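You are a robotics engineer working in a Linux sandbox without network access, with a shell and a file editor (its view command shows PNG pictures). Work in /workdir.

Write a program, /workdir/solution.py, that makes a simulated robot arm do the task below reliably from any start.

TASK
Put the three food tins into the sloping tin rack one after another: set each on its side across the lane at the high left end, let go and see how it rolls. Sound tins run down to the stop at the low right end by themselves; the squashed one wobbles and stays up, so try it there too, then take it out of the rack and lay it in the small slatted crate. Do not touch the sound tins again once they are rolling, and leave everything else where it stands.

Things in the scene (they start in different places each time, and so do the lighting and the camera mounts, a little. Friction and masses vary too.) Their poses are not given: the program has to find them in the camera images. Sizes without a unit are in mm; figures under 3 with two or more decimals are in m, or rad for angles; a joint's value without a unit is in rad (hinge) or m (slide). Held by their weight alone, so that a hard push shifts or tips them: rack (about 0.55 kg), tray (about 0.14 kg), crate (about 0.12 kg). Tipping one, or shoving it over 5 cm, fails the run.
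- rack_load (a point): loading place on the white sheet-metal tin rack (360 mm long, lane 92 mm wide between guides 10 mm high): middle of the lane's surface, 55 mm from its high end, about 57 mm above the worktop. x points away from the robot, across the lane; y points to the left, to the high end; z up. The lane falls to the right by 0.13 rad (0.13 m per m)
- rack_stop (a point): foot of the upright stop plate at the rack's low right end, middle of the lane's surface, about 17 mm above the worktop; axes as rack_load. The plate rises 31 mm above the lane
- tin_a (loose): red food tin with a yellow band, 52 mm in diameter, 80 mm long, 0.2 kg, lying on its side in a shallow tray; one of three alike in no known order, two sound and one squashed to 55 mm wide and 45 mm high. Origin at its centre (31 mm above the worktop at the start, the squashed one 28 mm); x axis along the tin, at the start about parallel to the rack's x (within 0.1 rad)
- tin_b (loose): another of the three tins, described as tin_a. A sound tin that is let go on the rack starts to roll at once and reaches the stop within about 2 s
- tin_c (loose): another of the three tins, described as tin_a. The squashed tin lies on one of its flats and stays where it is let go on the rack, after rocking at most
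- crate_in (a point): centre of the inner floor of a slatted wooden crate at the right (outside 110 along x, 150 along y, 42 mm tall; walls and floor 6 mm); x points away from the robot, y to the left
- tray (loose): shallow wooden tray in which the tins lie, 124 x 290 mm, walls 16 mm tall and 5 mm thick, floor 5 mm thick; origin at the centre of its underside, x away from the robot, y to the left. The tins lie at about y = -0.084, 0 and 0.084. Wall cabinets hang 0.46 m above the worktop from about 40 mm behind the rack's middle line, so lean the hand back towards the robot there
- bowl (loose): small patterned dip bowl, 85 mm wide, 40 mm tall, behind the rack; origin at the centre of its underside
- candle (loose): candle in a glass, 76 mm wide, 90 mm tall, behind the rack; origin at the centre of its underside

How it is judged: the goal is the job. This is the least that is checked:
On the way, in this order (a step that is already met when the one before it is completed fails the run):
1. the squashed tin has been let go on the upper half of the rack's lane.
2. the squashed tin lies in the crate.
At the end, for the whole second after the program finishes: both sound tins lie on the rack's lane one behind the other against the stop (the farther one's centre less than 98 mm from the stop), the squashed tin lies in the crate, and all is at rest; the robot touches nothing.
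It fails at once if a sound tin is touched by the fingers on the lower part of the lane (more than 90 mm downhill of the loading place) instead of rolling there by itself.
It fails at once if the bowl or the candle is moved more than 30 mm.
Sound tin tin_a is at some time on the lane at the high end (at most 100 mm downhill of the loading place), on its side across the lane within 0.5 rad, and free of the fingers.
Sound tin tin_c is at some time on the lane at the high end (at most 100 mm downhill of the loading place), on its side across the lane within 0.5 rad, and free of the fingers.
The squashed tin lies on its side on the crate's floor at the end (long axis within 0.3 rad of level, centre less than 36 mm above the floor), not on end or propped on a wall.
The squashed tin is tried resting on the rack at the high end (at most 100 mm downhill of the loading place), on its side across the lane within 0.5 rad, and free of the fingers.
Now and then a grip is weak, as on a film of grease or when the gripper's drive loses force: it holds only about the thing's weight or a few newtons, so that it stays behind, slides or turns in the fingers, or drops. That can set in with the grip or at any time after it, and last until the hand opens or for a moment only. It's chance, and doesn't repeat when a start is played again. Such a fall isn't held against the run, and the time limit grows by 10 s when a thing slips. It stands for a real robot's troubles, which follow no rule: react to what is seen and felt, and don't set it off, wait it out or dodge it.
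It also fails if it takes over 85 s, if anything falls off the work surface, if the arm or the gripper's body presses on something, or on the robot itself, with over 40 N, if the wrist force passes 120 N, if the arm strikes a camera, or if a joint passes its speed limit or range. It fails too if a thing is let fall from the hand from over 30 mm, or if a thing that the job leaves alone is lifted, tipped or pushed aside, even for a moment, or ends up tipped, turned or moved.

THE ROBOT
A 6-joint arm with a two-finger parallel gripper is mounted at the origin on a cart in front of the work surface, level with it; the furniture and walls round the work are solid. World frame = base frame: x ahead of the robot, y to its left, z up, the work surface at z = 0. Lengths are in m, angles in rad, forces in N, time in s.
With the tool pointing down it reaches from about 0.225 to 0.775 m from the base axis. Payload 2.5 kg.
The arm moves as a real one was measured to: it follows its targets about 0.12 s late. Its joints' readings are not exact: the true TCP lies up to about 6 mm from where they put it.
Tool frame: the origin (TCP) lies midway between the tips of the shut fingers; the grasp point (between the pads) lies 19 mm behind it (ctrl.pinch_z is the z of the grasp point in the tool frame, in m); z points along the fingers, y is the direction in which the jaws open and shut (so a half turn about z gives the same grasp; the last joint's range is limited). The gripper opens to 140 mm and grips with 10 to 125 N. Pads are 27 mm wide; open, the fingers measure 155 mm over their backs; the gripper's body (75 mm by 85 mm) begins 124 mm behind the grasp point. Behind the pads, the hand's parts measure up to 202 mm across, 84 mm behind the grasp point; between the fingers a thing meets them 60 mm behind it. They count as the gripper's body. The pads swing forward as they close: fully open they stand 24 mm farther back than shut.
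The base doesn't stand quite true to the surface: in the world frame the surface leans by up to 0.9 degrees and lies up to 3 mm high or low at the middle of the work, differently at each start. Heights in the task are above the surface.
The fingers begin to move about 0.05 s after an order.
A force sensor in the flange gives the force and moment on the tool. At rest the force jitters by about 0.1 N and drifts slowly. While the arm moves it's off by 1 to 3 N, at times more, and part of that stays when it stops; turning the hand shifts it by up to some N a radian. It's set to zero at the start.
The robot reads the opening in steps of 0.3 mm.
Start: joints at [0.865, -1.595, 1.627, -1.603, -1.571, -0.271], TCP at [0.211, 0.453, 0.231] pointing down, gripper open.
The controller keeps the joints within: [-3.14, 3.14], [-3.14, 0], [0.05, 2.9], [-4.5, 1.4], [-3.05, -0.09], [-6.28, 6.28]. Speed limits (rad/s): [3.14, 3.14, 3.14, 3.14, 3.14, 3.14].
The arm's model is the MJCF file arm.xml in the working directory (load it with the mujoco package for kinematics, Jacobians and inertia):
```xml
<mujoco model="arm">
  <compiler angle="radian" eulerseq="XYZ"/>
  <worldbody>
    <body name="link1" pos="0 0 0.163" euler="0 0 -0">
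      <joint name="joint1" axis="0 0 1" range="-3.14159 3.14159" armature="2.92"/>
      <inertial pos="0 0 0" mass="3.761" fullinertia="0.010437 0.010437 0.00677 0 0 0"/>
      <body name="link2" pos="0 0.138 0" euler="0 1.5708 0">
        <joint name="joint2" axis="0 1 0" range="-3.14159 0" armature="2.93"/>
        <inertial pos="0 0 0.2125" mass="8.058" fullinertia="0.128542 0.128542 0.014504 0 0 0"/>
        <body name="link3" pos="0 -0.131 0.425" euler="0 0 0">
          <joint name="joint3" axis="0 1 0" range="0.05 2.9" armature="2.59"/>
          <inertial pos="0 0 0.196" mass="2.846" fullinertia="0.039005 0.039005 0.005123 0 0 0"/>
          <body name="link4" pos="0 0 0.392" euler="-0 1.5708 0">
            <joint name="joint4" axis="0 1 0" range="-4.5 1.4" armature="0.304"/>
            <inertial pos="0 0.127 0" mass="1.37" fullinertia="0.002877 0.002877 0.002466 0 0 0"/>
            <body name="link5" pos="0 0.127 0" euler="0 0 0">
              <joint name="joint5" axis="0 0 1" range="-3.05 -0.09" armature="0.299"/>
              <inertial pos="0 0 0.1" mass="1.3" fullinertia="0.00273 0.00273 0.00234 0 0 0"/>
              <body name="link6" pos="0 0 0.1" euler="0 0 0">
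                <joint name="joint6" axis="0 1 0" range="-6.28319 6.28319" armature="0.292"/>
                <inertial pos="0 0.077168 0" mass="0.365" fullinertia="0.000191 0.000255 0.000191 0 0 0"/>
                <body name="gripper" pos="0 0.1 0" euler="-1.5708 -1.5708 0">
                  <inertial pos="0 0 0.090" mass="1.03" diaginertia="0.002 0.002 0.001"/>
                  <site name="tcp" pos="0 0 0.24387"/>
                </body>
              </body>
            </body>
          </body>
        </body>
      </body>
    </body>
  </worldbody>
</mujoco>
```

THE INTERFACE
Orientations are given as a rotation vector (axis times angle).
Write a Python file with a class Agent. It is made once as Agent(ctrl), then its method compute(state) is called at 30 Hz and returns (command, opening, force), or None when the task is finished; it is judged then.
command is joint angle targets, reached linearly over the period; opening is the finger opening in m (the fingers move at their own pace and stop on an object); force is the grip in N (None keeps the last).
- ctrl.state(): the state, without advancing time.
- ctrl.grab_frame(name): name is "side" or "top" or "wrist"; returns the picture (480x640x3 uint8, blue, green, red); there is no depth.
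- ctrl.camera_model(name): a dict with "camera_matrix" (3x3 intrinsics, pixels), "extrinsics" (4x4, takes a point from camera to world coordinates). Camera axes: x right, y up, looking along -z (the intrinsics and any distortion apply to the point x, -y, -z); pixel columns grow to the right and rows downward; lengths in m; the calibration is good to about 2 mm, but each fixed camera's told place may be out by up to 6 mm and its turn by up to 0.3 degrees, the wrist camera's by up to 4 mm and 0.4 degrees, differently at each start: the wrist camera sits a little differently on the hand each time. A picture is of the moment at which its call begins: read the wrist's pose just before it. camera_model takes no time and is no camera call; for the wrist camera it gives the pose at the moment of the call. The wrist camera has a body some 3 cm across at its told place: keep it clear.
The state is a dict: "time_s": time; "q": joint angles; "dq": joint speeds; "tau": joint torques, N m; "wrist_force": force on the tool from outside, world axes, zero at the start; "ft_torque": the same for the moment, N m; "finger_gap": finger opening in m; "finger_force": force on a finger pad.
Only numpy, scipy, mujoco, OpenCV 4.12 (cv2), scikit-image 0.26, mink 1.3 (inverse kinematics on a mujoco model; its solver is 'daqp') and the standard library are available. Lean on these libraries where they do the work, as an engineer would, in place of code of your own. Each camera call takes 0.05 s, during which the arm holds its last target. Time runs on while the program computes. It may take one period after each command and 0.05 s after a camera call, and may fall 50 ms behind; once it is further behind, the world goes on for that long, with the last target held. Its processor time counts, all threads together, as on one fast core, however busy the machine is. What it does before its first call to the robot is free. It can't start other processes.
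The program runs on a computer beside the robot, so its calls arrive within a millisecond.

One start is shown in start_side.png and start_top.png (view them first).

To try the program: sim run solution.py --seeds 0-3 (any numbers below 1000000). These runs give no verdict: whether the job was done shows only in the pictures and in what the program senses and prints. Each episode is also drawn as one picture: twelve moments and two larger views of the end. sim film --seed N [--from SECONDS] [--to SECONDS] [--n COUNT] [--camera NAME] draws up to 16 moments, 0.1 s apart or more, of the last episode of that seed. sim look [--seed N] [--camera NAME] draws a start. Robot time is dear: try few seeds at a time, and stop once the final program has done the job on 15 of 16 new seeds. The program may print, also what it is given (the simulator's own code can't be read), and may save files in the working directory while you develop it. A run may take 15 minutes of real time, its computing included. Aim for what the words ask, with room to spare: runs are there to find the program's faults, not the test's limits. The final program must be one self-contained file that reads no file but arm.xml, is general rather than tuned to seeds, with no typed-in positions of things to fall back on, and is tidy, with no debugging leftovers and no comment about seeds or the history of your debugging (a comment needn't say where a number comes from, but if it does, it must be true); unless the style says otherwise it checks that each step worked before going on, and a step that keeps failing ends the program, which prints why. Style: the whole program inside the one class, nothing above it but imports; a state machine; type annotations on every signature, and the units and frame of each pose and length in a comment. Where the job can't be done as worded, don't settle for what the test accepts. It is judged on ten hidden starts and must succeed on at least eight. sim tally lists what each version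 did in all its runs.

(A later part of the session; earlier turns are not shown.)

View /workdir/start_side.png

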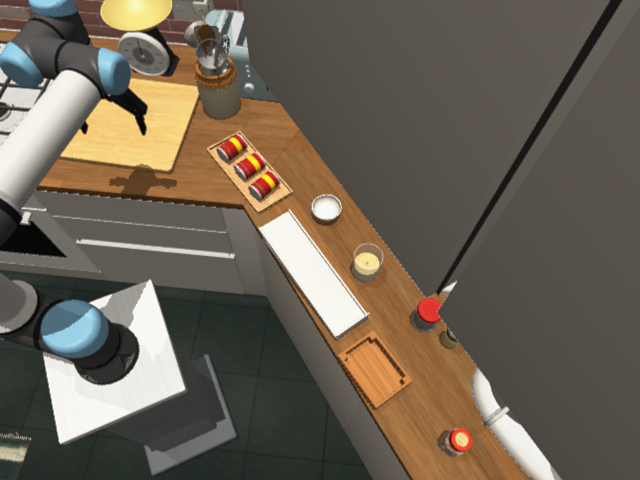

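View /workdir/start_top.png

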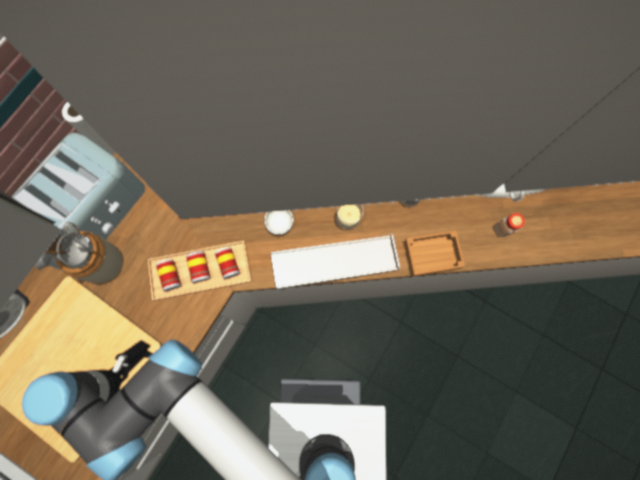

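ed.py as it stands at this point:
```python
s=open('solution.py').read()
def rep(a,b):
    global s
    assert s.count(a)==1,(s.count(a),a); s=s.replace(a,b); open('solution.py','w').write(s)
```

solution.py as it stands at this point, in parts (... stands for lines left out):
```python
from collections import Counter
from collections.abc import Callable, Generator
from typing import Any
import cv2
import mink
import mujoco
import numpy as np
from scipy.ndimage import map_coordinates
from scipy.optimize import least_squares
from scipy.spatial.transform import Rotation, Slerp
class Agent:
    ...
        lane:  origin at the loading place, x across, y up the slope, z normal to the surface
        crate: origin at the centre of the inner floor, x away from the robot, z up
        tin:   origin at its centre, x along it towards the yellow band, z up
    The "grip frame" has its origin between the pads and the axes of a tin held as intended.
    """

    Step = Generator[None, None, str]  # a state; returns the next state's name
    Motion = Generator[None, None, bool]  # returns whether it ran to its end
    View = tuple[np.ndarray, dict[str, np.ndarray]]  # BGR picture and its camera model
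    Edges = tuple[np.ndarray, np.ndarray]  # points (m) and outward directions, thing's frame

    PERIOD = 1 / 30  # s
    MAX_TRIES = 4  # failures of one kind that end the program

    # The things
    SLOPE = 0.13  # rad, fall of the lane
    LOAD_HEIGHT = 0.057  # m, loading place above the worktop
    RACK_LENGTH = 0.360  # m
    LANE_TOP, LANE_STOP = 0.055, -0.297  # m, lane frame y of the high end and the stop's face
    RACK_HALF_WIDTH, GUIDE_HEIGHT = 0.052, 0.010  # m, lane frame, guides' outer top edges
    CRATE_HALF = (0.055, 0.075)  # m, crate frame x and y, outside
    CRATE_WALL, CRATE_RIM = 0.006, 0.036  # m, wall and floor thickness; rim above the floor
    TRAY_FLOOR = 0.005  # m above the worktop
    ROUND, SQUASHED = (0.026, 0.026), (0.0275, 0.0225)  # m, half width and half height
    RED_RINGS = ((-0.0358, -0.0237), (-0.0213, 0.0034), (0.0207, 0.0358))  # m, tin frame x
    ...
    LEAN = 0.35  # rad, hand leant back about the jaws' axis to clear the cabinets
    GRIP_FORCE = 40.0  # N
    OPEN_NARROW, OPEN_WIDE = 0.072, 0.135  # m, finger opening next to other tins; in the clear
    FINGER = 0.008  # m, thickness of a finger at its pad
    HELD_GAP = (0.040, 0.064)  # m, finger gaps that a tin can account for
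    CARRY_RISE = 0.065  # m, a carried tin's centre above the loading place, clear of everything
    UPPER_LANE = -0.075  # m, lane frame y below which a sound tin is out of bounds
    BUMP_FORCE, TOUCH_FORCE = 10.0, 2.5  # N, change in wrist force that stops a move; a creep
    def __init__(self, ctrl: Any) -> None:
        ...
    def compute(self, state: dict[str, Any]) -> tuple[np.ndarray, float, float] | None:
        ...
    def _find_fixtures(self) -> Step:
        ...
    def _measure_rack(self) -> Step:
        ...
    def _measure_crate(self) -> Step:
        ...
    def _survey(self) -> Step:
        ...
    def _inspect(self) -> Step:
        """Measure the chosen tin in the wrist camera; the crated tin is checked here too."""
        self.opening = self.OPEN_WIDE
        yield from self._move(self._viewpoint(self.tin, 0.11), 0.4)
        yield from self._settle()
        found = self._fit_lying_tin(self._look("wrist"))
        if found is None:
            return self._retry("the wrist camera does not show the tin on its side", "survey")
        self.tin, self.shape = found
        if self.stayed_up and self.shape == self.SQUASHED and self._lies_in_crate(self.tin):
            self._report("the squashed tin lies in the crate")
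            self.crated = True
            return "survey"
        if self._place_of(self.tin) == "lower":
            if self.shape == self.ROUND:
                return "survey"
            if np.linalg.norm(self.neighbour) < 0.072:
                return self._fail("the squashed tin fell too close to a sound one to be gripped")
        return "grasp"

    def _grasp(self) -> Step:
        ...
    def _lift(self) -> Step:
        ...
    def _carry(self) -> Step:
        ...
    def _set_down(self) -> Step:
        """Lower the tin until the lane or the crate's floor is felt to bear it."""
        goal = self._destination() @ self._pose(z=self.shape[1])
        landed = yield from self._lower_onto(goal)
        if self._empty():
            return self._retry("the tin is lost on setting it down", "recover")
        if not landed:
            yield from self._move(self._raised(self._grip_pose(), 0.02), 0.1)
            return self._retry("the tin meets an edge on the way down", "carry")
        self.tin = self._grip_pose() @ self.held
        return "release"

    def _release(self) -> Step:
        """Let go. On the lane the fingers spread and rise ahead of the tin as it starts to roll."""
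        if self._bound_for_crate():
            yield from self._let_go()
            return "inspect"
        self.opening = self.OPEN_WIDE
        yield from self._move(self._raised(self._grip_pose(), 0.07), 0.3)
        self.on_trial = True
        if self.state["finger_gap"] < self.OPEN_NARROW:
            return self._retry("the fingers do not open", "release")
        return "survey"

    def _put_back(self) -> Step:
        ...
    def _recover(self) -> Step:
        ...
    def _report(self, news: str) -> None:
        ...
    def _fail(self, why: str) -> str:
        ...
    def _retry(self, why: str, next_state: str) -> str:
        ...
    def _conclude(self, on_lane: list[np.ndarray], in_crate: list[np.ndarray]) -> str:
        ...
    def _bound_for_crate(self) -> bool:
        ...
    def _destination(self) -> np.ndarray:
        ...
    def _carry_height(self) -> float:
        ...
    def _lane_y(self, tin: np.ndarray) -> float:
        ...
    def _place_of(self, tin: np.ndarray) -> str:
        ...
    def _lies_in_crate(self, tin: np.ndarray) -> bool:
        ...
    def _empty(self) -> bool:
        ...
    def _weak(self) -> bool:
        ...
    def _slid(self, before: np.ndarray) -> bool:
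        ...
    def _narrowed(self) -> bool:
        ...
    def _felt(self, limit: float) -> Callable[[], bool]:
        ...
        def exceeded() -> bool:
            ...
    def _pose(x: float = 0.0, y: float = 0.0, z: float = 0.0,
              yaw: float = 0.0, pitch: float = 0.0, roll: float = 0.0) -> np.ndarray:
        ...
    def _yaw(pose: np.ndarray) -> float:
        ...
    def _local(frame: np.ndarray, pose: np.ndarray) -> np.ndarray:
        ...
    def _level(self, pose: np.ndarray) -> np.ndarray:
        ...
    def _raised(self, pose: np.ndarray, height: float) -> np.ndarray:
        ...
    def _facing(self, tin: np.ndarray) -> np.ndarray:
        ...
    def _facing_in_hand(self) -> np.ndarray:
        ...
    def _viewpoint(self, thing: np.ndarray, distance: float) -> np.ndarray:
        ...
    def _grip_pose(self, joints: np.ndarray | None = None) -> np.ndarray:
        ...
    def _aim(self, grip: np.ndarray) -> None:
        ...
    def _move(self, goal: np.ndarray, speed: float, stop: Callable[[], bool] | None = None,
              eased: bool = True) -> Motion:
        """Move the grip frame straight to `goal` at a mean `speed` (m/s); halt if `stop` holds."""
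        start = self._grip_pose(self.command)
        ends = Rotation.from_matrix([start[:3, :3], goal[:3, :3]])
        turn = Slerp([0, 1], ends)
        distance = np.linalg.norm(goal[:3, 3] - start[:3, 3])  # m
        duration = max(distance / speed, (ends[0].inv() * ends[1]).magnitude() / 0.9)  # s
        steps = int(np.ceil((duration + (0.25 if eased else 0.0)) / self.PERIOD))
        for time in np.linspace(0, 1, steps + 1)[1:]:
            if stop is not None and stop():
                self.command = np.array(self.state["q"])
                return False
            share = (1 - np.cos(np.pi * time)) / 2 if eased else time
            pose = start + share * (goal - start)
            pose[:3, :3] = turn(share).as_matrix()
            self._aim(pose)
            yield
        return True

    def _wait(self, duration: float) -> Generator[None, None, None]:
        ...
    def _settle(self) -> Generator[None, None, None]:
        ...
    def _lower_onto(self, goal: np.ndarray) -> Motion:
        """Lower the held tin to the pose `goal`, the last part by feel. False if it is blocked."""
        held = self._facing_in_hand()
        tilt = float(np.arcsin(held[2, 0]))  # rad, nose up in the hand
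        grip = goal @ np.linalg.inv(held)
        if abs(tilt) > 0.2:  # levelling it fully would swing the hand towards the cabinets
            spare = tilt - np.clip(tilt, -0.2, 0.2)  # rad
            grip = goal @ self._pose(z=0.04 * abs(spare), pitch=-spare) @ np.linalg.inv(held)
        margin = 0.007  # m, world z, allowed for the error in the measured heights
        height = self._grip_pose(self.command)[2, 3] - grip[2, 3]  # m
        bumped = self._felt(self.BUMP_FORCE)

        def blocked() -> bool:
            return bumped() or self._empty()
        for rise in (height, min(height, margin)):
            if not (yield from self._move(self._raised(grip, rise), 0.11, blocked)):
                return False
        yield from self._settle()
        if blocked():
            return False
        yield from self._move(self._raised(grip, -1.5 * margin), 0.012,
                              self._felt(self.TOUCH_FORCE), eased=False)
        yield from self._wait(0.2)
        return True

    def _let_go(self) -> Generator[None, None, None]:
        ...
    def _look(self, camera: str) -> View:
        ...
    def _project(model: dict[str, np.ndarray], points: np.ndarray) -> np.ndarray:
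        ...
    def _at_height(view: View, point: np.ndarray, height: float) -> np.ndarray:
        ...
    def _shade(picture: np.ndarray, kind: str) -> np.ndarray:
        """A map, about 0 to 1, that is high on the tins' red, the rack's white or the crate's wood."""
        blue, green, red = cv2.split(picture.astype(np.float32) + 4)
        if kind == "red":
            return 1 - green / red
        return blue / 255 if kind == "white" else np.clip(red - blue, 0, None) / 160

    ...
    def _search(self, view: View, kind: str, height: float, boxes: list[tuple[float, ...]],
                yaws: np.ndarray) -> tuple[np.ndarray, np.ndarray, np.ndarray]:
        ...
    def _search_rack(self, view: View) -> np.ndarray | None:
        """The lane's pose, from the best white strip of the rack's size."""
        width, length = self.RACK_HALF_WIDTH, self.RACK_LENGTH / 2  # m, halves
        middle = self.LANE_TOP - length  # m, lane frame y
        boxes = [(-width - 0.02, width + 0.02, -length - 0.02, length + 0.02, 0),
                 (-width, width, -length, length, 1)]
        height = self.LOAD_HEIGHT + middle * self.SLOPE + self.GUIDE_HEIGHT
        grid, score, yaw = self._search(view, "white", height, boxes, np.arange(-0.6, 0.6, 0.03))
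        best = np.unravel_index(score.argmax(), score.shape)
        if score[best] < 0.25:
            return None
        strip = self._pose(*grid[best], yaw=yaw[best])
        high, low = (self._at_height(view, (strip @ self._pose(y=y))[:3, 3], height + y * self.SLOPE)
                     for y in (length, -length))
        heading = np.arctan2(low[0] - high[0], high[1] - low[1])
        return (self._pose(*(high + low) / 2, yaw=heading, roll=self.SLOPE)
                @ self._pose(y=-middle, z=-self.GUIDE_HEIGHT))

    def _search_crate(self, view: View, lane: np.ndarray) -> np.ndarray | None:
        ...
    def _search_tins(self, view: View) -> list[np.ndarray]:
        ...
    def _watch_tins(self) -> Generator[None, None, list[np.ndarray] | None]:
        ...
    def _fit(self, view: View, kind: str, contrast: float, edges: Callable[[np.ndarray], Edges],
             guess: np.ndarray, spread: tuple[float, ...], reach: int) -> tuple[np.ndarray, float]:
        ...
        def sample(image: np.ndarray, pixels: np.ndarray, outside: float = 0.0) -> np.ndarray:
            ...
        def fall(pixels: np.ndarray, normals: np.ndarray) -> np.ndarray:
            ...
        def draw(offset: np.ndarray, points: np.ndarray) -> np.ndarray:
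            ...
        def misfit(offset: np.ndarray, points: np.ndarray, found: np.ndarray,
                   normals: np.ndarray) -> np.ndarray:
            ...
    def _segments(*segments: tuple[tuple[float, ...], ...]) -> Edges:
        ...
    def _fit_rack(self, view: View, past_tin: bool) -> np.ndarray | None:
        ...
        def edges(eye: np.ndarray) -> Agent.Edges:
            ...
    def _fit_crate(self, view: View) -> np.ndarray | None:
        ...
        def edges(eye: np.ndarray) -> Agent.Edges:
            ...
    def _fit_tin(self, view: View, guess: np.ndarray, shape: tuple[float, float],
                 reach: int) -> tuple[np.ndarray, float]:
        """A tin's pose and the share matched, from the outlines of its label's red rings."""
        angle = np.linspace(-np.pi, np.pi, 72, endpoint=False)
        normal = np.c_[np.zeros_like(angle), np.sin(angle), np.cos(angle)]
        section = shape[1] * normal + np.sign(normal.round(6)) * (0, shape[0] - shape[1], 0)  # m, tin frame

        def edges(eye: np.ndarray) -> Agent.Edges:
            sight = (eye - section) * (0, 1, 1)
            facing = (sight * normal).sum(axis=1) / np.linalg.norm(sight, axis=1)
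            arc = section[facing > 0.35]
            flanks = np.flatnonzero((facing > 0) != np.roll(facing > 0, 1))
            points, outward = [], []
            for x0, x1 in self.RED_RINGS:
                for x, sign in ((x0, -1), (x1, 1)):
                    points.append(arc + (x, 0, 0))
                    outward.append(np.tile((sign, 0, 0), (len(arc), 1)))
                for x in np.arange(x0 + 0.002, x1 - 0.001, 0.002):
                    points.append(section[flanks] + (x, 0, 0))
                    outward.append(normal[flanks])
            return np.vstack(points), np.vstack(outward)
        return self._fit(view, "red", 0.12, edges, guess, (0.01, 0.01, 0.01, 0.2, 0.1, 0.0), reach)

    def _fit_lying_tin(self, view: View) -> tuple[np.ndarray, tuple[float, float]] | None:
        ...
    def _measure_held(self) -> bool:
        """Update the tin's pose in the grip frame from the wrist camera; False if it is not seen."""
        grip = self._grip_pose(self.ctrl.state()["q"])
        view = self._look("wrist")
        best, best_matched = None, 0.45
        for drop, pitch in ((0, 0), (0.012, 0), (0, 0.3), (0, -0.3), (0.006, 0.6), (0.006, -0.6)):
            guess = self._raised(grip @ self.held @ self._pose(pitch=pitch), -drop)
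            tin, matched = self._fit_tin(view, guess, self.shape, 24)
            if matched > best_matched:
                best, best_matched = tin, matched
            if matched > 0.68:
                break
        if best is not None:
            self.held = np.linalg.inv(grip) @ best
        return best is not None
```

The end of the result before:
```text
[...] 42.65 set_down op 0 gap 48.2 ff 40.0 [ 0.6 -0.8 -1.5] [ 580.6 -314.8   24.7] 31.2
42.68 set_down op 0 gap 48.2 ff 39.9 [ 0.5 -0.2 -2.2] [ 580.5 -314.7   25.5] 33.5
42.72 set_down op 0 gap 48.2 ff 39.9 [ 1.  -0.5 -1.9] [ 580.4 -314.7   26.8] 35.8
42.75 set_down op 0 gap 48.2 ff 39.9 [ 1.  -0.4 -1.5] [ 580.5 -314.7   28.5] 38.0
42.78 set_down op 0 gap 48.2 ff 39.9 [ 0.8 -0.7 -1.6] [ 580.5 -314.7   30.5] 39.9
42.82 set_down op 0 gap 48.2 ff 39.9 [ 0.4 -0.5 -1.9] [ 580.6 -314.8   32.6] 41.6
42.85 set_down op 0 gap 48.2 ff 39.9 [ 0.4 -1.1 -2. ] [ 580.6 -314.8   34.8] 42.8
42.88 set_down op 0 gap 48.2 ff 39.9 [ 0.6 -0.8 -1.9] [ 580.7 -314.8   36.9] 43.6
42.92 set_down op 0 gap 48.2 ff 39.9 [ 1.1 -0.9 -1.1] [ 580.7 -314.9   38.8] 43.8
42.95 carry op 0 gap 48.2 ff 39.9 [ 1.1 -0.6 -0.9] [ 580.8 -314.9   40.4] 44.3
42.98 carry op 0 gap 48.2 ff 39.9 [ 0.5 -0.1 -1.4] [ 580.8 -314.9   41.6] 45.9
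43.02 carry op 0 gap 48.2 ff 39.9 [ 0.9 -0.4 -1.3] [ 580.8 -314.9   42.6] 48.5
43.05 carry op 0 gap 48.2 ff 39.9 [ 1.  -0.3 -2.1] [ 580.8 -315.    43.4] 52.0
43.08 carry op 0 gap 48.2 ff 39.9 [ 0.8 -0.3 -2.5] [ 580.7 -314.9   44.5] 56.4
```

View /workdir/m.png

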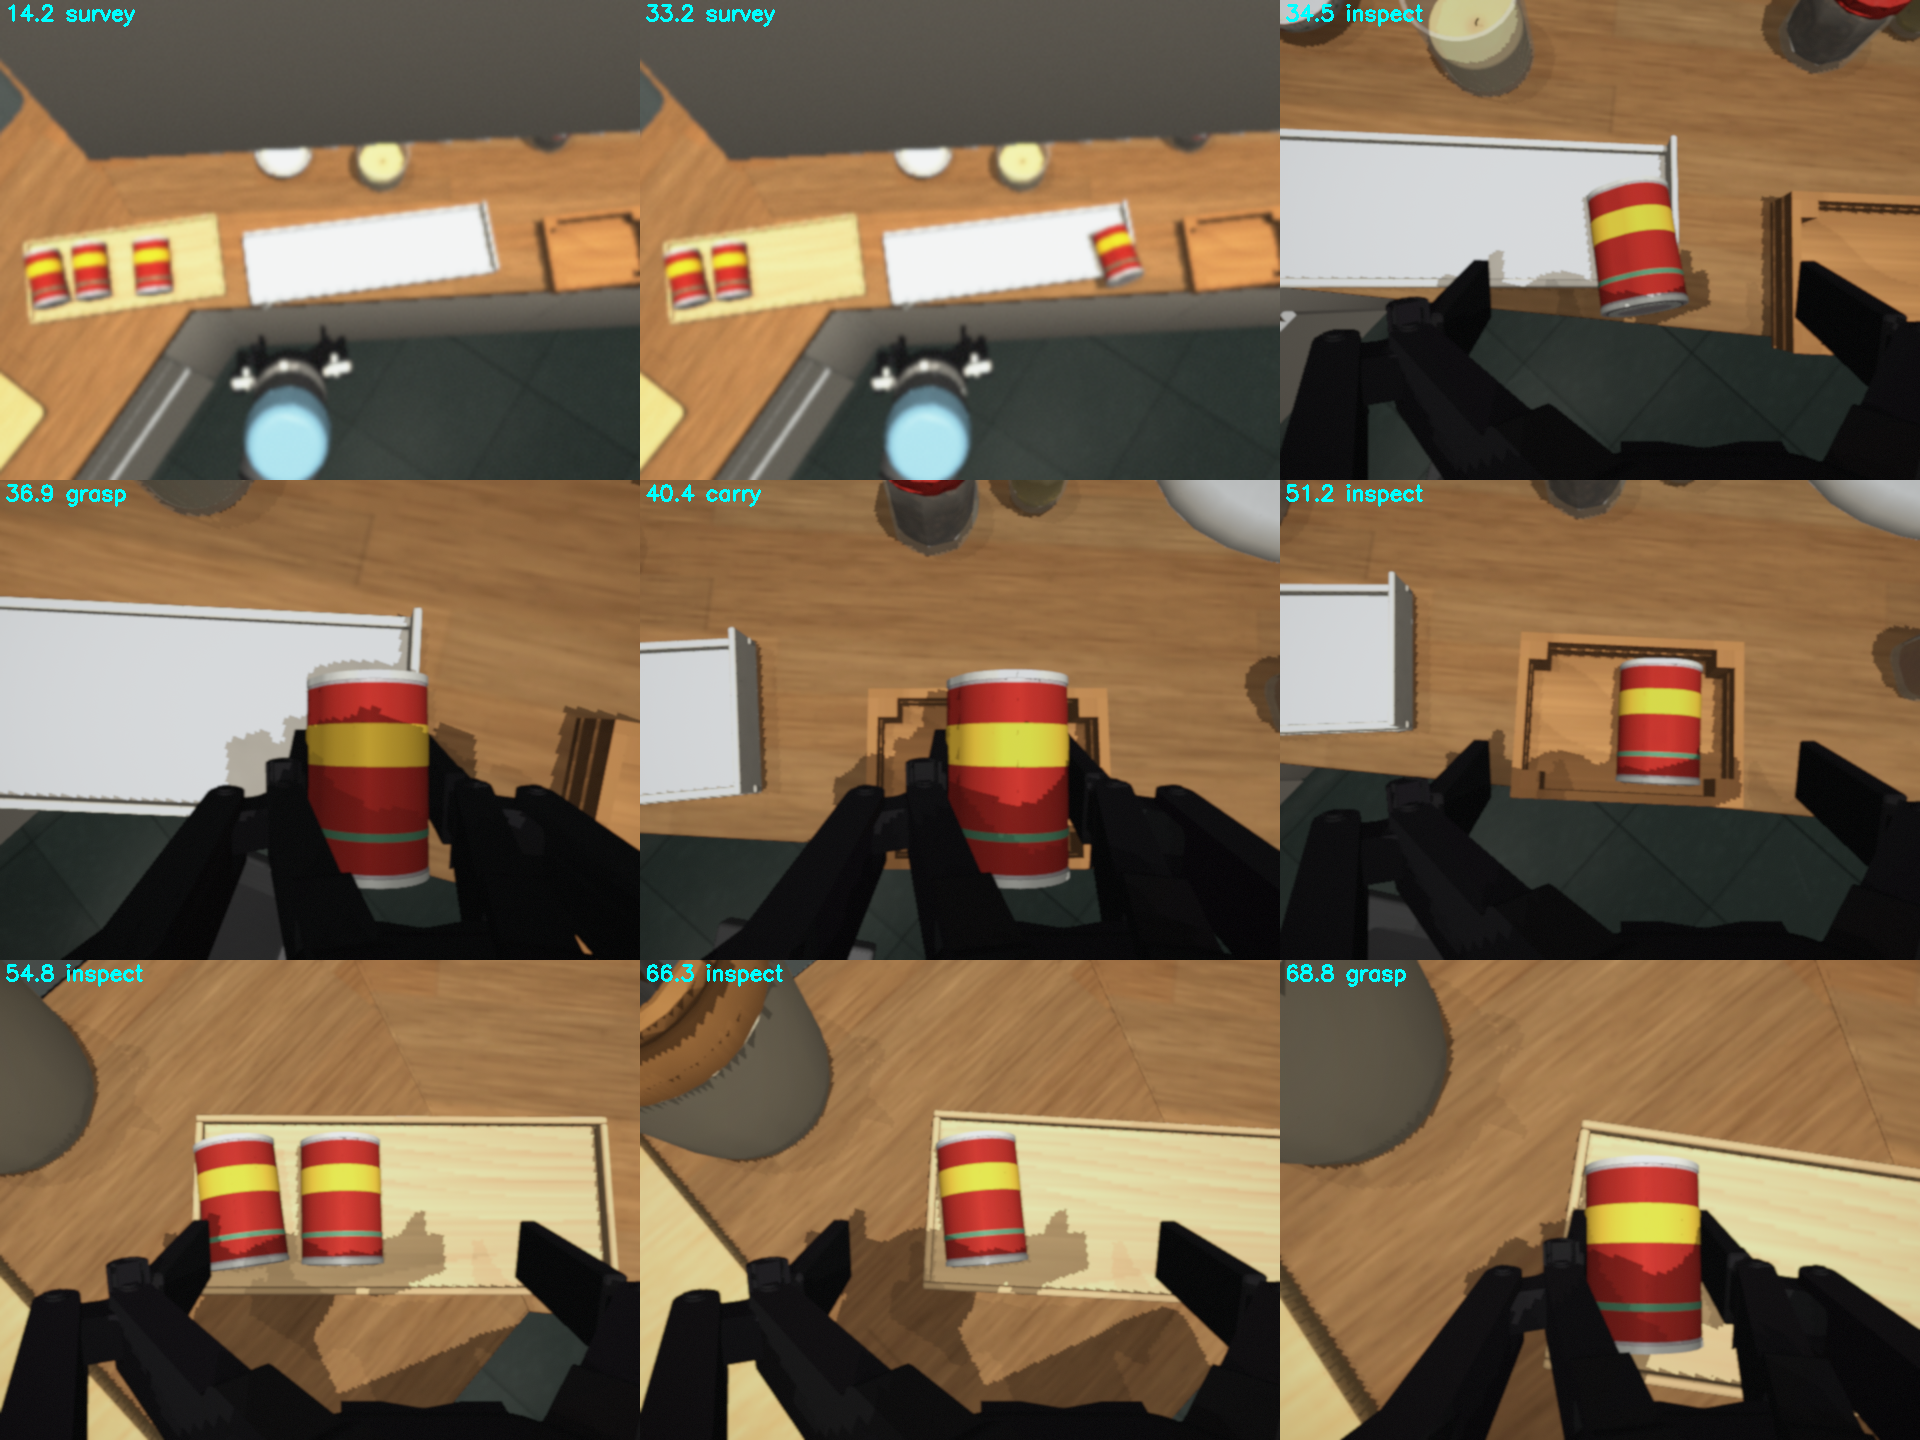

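```bash
cd /workdir; python - <<'E'
from ed import rep
rep('''        goal = self._destination() @ self._pose(z=self.shape[1])
        landed = yield from self._lower_onto(goal)
''','''        goal = self._destination() @ self._pose(z=self.shape[1])
        edge = self.CRATE_RIM if self._bound_for_crate() else self.GUIDE_HEIGHT  # m above goal
        touched = yield from self._lower_onto(goal)
''')
rep('''        if not landed:
            yield from self._move(self._raised(self._grip_pose(), 0.02), 0.1)
            return self._retry("the tin meets an edge on the way down", "carry")
        self.tin = self._grip_pose() @ self.held
        return "release"
''','''        landed = self._grip_pose() @ self.held
        if not touched or landed[2, 3] - goal[2, 3] > 0.7 * edge:
            yield from self._move(self._raised(self._grip_pose(), 0.02), 0.1)
            return self._retry("the tin does not land at the height expected", "carry")
        self.tin = landed
        return "release"
''')
rep('''        """Lower the held tin to the pose `goal`, the last part by feel. False if it is blocked."""''','''        """Lower the held tin towards the pose `goal`, the last part by feel; True on contact."""''')
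rep('''        for rise in (height, min(height, margin)):
            if not (yield from self._move(self._raised(grip, rise), 0.11, blocked)):
                return False
        yield from self._settle()
        if blocked():
            return False
        yield from self._move(self._raised(grip, -1.5 * margin), 0.012,
                              self._felt(self.TOUCH_FORCE), eased=False)
        yield from self._wait(0.2)
        return True
''','''        clear = ((yield from self._move(self._raised(grip, height), 0.11, blocked))
                 and (yield from self._move(self._raised(grip, min(height, margin)), 0.11, blocked)))
        yield from self._settle()
        if not clear or blocked():
            return True
        clear = yield from self._move(self._raised(grip, -2 * margin), 0.012,
                                      self._felt(self.TOUCH_FORCE), eased=False)
        yield from self._wait(0.2)
        return not clear
''')
rep('''    Motion = Generator[None, None, bool]  # returns whether it ran to its end
''','''    Motion = Generator[None, None, bool]  # part of a state; returns how it ended
''')
rep('''        """Move the grip frame straight to `goal` at a mean `speed` (m/s); halt if `stop` holds."""''','''        """Move the grip frame straight to `goal` at about `speed` (m/s); False if `stop` halts it."""''')
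rep('''        if self.state["finger_gap"] < self.OPEN_NARROW:
            return self._retry("the fingers do not open", "release")
''','')
rep("if self.stayed_up and self.shape == self.SQUASHED and self._lies_in_crate(self.tin):","if self.stayed_up and self._lies_in_crate(self.tin):")
E
sed -n 1,290p solution.py; awk 'length>100{print FILENAME": "FNR": "length}' solution.py
```

```text
from collections import Counter
from collections.abc import Callable, Generator
from typing import Any

import cv2
import mink
import mujoco
import numpy as np
from scipy.ndimage import map_coordinates
from scipy.optimize import least_squares
from scipy.spatial.transform import Rotation, Slerp


class Agent:
    """Tries three tins on a sloping rack and lays the one that stays up in the crate.

    A state machine: each state is a generator that yields once per control period and
    returns the name of the next state.

        find_fixtures -> measure_rack -> measure_crate -> survey
        survey -> inspect -> grasp -> lift -> carry -> set_down -> release -> survey ... -> done
        tin slides in the fingers -> put_back -> survey;  tin is lost -> recover -> survey

    Lengths are in m, angles in rad, forces in N, times in s. Poses are 4x4 matrices in the
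    world (base) frame unless a comment names another. The frames of the things:
        lane:  origin at the loading place, x across, y up the slope, z normal to the surface
        crate: origin at the centre of the inner floor, x away from the robot, z up
        tin:   origin at its centre, x along it towards the yellow band, z up
    The "grip frame" has its origin between the pads and the axes of a tin held as intended.
    """

    Step = Generator[None, None, str]  # a state; returns the next state's name
    Motion = Generator[None, None, bool]  # part of a state; returns how it ended
    View = tuple[np.ndarray, dict[str, np.ndarray]]  # BGR picture and its camera model
    Edges = tuple[np.ndarray, np.ndarray]  # points (m) and outward directions, thing's frame

    PERIOD = 1 / 30  # s
    MAX_TRIES = 4  # failures of one kind that end the program

    # The things
    SLOPE = 0.13  # rad, fall of the lane
    LOAD_HEIGHT = 0.057  # m, loading place above the worktop
    RACK_LENGTH = 0.360  # m
    LANE_TOP, LANE_STOP = 0.055, -0.297  # m, lane frame y of the high end and the stop's face
    RACK_HALF_WIDTH, GUIDE_HEIGHT = 0.052, 0.010  # m, lane frame, guides' outer top edges
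    CRATE_HALF = (0.055, 0.075)  # m, crate frame x and y, outside
    CRATE_WALL, CRATE_RIM = 0.006, 0.036  # m, wall and floor thickness; rim above the floor
    TRAY_FLOOR = 0.005  # m above the worktop
    ROUND, SQUASHED = (0.026, 0.026), (0.0275, 0.0225)  # m, half width and half height
    RED_RINGS = ((-0.0358, -0.0237), (-0.0213, 0.0034), (0.0207, 0.0358))  # m, tin frame x

    # The handling
    LEAN = 0.35  # rad, hand leant back about the jaws' axis to clear the cabinets
    GRIP_FORCE = 40.0  # N
    OPEN_NARROW, OPEN_WIDE = 0.072, 0.135  # m, finger opening next to other tins; in the clear
    FINGER = 0.008  # m, thickness of a finger at its pad
    HELD_GAP = (0.040, 0.064)  # m, finger gaps that a tin can account for
    CARRY_RISE = 0.065  # m, a carried tin's centre above the loading place, clear of everything
    UPPER_LANE = -0.075  # m, lane frame y below which a sound tin is out of bounds
    BUMP_FORCE, TOUCH_FORCE = 10.0, 2.5  # N, change in wrist force that stops a move; a creep

    def __init__(self, ctrl: Any) -> None:
        cv2.setNumThreads(1)
        self.ctrl = ctrl
        self.arm = mink.Configuration(mujoco.MjModel.from_xml_path("arm.xml"))
        self.ik_task = mink.FrameTask("tcp", "site", position_cost=1.0, orientation_cost=1.0)
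        self.tcp_in_grip = (self._pose(pitch=-self.LEAN) @ self._pose(roll=np.pi)
                            @ self._pose(z=-ctrl.pinch_z))  # pose, grip frame
        self.state = ctrl.state()
        self.command = np.array(self.state["q"])  # rad, joint targets
        self.opening = self.OPEN_WIDE  # m

        self.lane = np.eye(4)  # pose
        self.crate = np.eye(4)  # pose
        self.top_shift = np.zeros(3)  # m, world: brings the top camera in line with the wrist's
        self.tin = np.eye(4)  # pose of the tin in work, where it last lay
        self.shape = self.ROUND  # its cross-section
        self.neighbour = np.ones(2)  # m, world x and y from its centre to the nearest other tin's
        self.held = np.eye(4)  # its pose in the grip frame
        self.grip_gap = 0.0  # m, finger gap when it was gripped
        self.on_trial = False  # it has just been let go on the lane
        self.rolled = 0  # sound tins that have run down the lane
        self.stayed_up = False  # the squashed tin has been tried on the lane
        self.crated = False  # ... and has been seen lying in the crate
        self.failures: Counter[str] = Counter()

        self.states: dict[str, Callable[[], Agent.Step]] = {
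            "find_fixtures": self._find_fixtures, "measure_rack": self._measure_rack,
            "measure_crate": self._measure_crate, "survey": self._survey,
            "inspect": self._inspect, "grasp": self._grasp, "lift": self._lift,
            "carry": self._carry, "set_down": self._set_down, "release": self._release,
            "put_back": self._put_back, "recover": self._recover}
        self.step = self._find_fixtures()

    def compute(self, state: dict[str, Any]) -> tuple[np.ndarray, float, float] | None:
        self.state = state
        while True:
            try:
                next(self.step)
                return self.command, self.opening, self.GRIP_FORCE
            except StopIteration as end:
                if end.value in ("done", "failed"):
                    return None
                self.step = self.states[end.value]()

    # ---------------------------------------------------------------- states

    def _find_fixtures(self) -> Step:
        """Find the rack and the crate roughly, in the top camera."""
        yield from self._wait(0.1)
        view = self._look("top")
        lane = self._search_rack(view)
        crate = None if lane is None else self._search_crate(view, lane)
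        if crate is None:
            return self._retry("the top camera does not show rack and crate", "find_fixtures")
        self.lane, self.crate = lane, crate
        return "measure_rack"

    def _measure_rack(self) -> Step:
        """Measure the lane in the wrist camera, from above its high end."""
        yield from self._move(self._viewpoint(self.lane @ self._pose(y=-0.04), 0.12), 0.4)
        yield from self._settle()
        lane = self._fit_rack(self._look("wrist"), past_tin=False)
        if lane is None:
            return self._retry("the wrist camera does not show the rack", "measure_rack")
        self.top_shift = lane[:3, 3] - self.lane[:3, 3]
        self.crate[:3, 3] += self.top_shift
        self.lane = lane
        return "measure_crate"

    def _measure_crate(self) -> Step:
        """Measure the crate in the wrist camera."""
        yield from self._move(self._viewpoint(self.crate, 0.14), 0.4)
        yield from self._settle()
        crate = self._fit_crate(self._look("wrist"))
        if crate is None:
            return self._retry("the wrist camera does not show the crate", "measure_crate")
        self.crate = crate
        return "survey"

    def _survey(self) -> Step:
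        """Stand back, see where the tins have come to rest, and choose what to do next."""
        yield from self._move(self._level(self.lane) @ self._pose(x=-0.13, z=0.12), 0.4)
        tins = yield from self._watch_tins()
        if tins is None:
            return self._retry("the top camera does not show three tins at rest", "survey")
        tins.sort(key=self._lane_y)
        lying: dict[str, list[np.ndarray]] = {"lower": [], "upper": [], "crate": [], "loose": []}
        for tin in tins:
            lying[self._place_of(tin)].append(tin)

        if self.shape == self.ROUND:
            self.rolled = len(lying["lower"])
        if self.on_trial:
            self.on_trial = False
            self._report("the tin stayed up" if lying["upper"] else "the tin rolled")
            if lying["upper"] and self.shape == self.ROUND:
                return self._retry("a round tin does not roll and is set down again", "survey")
            self.stayed_up |= bool(lying["upper"])

        strays = lying["lower"][self.rolled:]  # the squashed tin, if it fell on the lower lane
        waiting = strays + lying["upper"] + ([] if self.crated else lying["crate"]) + lying["loose"]
        if not waiting:
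            return self._conclude(lying["lower"], lying["crate"])
        self.tin = waiting[0]
        others = [tin for tin in tins if tin is not self.tin]
        if self._place_of(self.tin) == "loose":  # the rack's high end is in the way like a tin
            others.append(self.lane @ self._pose(y=self.LANE_TOP - self.ROUND[0]))
        offsets = np.array([other[:2, 3] - self.tin[:2, 3] for other in others])
        self.neighbour = offsets[np.linalg.norm(offsets, axis=1).argmin()]
        return "inspect"

    def _inspect(self) -> Step:
        """Measure the chosen tin in the wrist camera; the crated tin is checked here too."""
        self.opening = self.OPEN_WIDE
        yield from self._move(self._viewpoint(self.tin, 0.11), 0.4)
        yield from self._settle()
        found = self._fit_lying_tin(self._look("wrist"))
        if found is None:
            return self._retry("the wrist camera does not show the tin on its side", "survey")
        self.tin, self.shape = found
        if self.stayed_up and self._lies_in_crate(self.tin):
            self._report("the squashed tin lies in the crate")
            self.crated = True
            return "survey"
        if self._place_of(self.tin) == "lower":
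            if self.shape == self.ROUND:
                return "survey"
            if np.linalg.norm(self.neighbour) < 0.072:
                return self._fail("the squashed tin fell too close to a sound one to be gripped")
        return "grasp"

    def _grasp(self) -> Step:
        """Come down over the tin, a finger midway to any close neighbour, and grip its middle."""
        grip = self._facing(self.tin)
        room = np.linalg.norm(self.neighbour)  # m
        self.opening = float(np.clip(room - self.FINGER, 0.062, self.OPEN_NARROW))
        aside = max(0.0, (self.opening + self.FINGER - room) / 2)  # m, away from the neighbour
        grip = grip @ self._pose(y=-aside * np.sign(self.neighbour @ grip[:2, 1]), z=0.002)
        yield from self._move(self._raised(grip, 0.05), 0.25)
        yield from self._settle()
        if not (yield from self._move(grip, 0.08, self._felt(self.BUMP_FORCE))):
            yield from self._move(self._raised(self._grip_pose(), 0.003), 0.05)
            if self._grip_pose()[2, 3] > grip[2, 3] + 0.012:
                yield from self._move(self._raised(grip, 0.08), 0.2)
                return self._retry("the fingers do not get down beside the tin", "survey")
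        yield from self._settle()
        self.held = np.linalg.inv(self._grip_pose()) @ self.tin
        self.held[1, 3] = 0.0  # the jaws centre it
        self.opening = 0.0
        yield from self._wait(0.45)
        self.grip_gap = self.state["finger_gap"]
        if self._empty() or not self._measure_held():
            return self._retry("the fingers do not close on the tin", "recover")
        return "lift"

    def _lift(self) -> Step:
        """Lift the tin a little, then to carrying height, checking the hold each time."""
        start = self._grip_pose()
        high = self._level(self.lane)
        high[:3, 3] = (*start[:2, 3], max(self._carry_height(), start[2, 3] + 0.025))
        for goal in (self._raised(start, 0.018), high):
            yield from self._move(goal, 0.11, self._weak)
            yield from self._settle()
            before = self.held
            if self._empty():
                return self._retry("the tin is lost on lifting", "recover")
            if not self._measure_held() or self._weak() or self._slid(before):
                return self._retry("the grip is weak or the tin slides in it", "put_back")
        return "carry"

    def _carry(self) -> Step:
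        """Carry the tin to above its destination and measure both again there."""
        hover = self._level(self._destination())
        hover[2, 3] = self._carry_height()
        yield from self._move(hover, 0.22, self._empty)
        yield from self._settle()
        if self._empty():
            return self._retry("the tin is lost on the way", "recover")
        seen = self._measure_held()
        if self._bound_for_crate():
            return "set_down"
        if not seen or abs(self.held[2, 0]) > 0.4 or self._narrowed():
            return self._retry("the tin has turned in the fingers", "put_back")
        lane = self._fit_rack(self._look("wrist"), past_tin=True)
        if lane is None:
            return self._retry("the rack is not seen past the held tin", "carry")
        self.lane = lane
        return "set_down"

    def _set_down(self) -> Step:
        """Lower the tin until the lane or the crate's floor is felt to bear it."""
        goal = self._destination() @ self._pose(z=self.shape[1])
        edge = self.CRATE_RIM if self._bound_for_crate() else self.GUIDE_HEIGHT  # m above goal
        touched = yield from self._lower_onto(goal)
        if self._empty():
            return self._retry("the tin is lost on setting it down", "recover")
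        landed = self._grip_pose() @ self.held
        if not touched or landed[2, 3] - goal[2, 3] > 0.7 * edge:
            yield from self._move(self._raised(self._grip_pose(), 0.02), 0.1)
            return self._retry("the tin does not land at the height expected", "carry")
        self.tin = landed
        return "release"

    def _release(self) -> Step:
        """Let go. On the lane the fingers spread and rise ahead of the tin as it starts to roll."""
        if self._bound_for_crate():
            yield from self._let_go()
            return "inspect"
        self.opening = self.OPEN_WIDE
        yield from self._move(self._raised(self._grip_pose(), 0.07), 0.3)
        self.on_trial = True
        return "survey"

    def _put_back(self) -> Step:
        """Lay a badly held tin back where it came from, to grip it afresh."""
        above = self._grip_pose()
        above[:2, 3] = self.tin[:2, 3]
        yield from self._move(above, 0.2, self._empty)
        if self._empty():
            return "recover"
        yield from self._lower_onto(self._facing(self.tin))
        yield from self._let_go()
        return "survey"

    def _recover(self) -> Step:
        """Get the hand clear of a tin that is no longer properly in it."""
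        yield from self._let_go()
        return "survey"

solution.py: 426: 102
solution.py: 470: 101
solution.py: 509: 103
solution.py: 560: 101
solution.py: 715: 108
solution.py: 745: 101
```

```bash
cd /workdir; python - <<'E'
from ed import rep
rep('''    Lengths are in m, angles in rad, forces in N, times in s. Poses are 4x4 matrices in the
    world (base) frame unless a comment names another. The frames of the things:''','''    Lengths are in m, speeds in m/s, angles in rad, forces in N, times in s. Poses are 4x4
    matrices in the world (base) frame unless a comment names another; in `a @ _pose(...)` the
    offset is in the frame of a. The frames of the things:''')
rep('''        yield from self._move(self._viewpoint(self.lane @ self._pose(y=-0.04), 0.12), 0.4)
''','''        target = self.lane @ self._pose(y=-0.04)  # pose, a little down the lane
        yield from self._move(self._viewpoint(target, 0.12), 0.4)
''')
rep('''        yield from self._move(self._level(self.lane) @ self._pose(x=-0.13, z=0.12), 0.4)
''','''        back = self._level(self.lane) @ self._pose(x=-0.13, z=0.12)  # pose, out of the top view
        yield from self._move(back, 0.4)
''')
rep("if np.linalg.norm(self.neighbour) < 0.072:","if np.linalg.norm(self.neighbour) < self.OPEN_NARROW + self.FINGER:")
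rep("        grip = self._facing(self.tin)\n","        grip = self._facing(self.tin)  # pose\n")
rep("grip[2, 3] + 0.012:","grip[2, 3] + 0.012:  # m, world z: pads above its middle")
rep('''        start = self._grip_pose()
        high = self._level(self.lane)
''','''        start = self._grip_pose()  # pose
        high = self._level(self.lane)  # pose, square to the lane at carrying height
''')
rep("            before = self.held\n","            before = self.held  # pose, grip frame\n")
rep("hover = self._level(self._destination())\n","hover = self._level(self._destination())  # pose\n")
rep("self._pose(z=self.shape[1])\n","self._pose(z=self.shape[1])  # pose of the tin at rest\n")
rep("landed = self._grip_pose() @ self.held\n","landed = self._grip_pose() @ self.held  # pose of the tin\n")
rep("above = self._grip_pose()\n","above = self._grip_pose()  # pose\n")
rep('''Move the grip frame straight to `goal` at about `speed` (m/s); False if `stop` halts it.''','''Move the grip frame straight to `goal` at about `speed` (m/s); False if stopped.''')
rep('''        clear = ((yield from self._move(self._raised(grip, height), 0.11, blocked))
                 and (yield from self._move(self._raised(grip, min(height, margin)), 0.11, blocked)))
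''','''        over, near = self._raised(grip, height), self._raised(grip, min(height, margin))  # poses
        clear = ((yield from self._move(over, 0.11, blocked))
                 and (yield from self._move(near, 0.11, blocked)))
''')
rep('''A map, about 0 to 1, that is high on the tins' red, the rack's white or the crate's wood.''','''A map, about 0 to 1, high on the tins' "red", rack's "white" or crate's "wood".''')
rep('''        high, low = (self._at_height(view, (strip @ self._pose(y=y))[:3, 3], height + y * self.SLOPE)
                     for y in (length, -length))''','''        high, low = (  # m, world: the two ends, each at its own height
            self._at_height(view, (strip @ self._pose(y=y))[:3, 3], height + y * self.SLOPE)
            for y in (length, -length))''')
rep('''        section = shape[1] * normal + np.sign(normal.round(6)) * (0, shape[0] - shape[1], 0)  # m, tin frame
''','''        flat = np.sign(normal.round(6)) * (0, shape[0] - shape[1], 0)
        section = shape[1] * normal + flat  # m, tin frame
''')
rep('''Update the tin's pose in the grip frame from the wrist camera; False if it is not seen.''','''Update the tin's pose in the grip frame from the wrist camera; False if unseen.''')
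rep('''        for drop, pitch in ((0, 0), (0.012, 0), (0, 0.3), (0, -0.3), (0.006, 0.6), (0.006, -0.6)):
''','''        # How it may have slipped: down (m, world z) and about the jaws' axis (rad)
        for drop, pitch in ((0, 0), (0.012, 0), (0, 0.3), (0, -0.3), (0.006, 0.6), (0.006, -0.6)):
''')
rep('''            tin, matched = self._fit_tin(view, guess, self.shape, 24)''','''            tin, matched = self._fit_tin(view, guess, self.shape, 24)''')
E
awk 'length>100{print FILENAME": "FNR": "length}' solution.py; sim run solution.py --seeds 100-103
```

```text
seed 100: ran (53.46 s, 1.61 s of it while the program computed)
  peaks (forces smoothed over 0.04 s; joint_speed as a share of its limit): {'wrist_N': 5.44, 'joint_speed': 0.4}
  printed:
     16.2 s  the tin rolled
     27.1 s  the tin stayed up
     38.5 s  the squashed tin lies in the crate
     52.0 s  the tin rolled
     52.0 s  done: the second sound tin lies 74 mm from the stop
seed 101: ran (54.13 s, 1.58 s of it while the program computed)
  peaks (forces smoothed over 0.04 s; joint_speed as a share of its limit): {'wrist_N': 7.1, 'joint_speed': 0.41}
  printed:
     16.3 s  the tin stayed up
     27.8 s  the squashed tin lies in the crate
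     41.0 s  the tin rolled
     52.7 s  the tin rolled
     52.7 s  done: the second sound tin lies 77 mm from the stop
seed 102: ran (53.93 s, 1.64 s of it while the program computed)
  peaks (forces smoothed over 0.04 s; joint_speed as a share of its limit): {'wrist_N': 10.11, 'joint_speed': 0.4}
  printed:
     16.3 s  the tin rolled
     27.4 s  the tin rolled
     39.0 s  the tin stayed up
     50.5 s  the squashed tin lies in the crate
     52.5 s  done: the second sound tin lies 82 mm from the stop
seed 103: ran (62.12 s, 1.78 s of it while the program computed)
  peaks (forces smoothed over 0.04 s; joint_speed as a share of its limit): {'wrist_N': 5.28, 'joint_speed': 0.43}
  printed:
     16.5 s  the tin rolled
     20.3 s  the grip is weak or the tin slides in it
     35.6 s  the tin rolled
     47.3 s  the tin stayed up
     58.7 s  the squashed tin lies in the crate
     60.6 s  done: the second sound tin lies 78 mm from the stop
seed 100 drawn, picture: /workdir/pics/film_20_100.png
seed 101 drawn, picture: /workdir/pics/film_20_101.png
seed 102 drawn, picture: /workdir/pics/film_20_102.png
seed 103 drawn, picture: /workdir/pics/film_20_103.png
4 run
```

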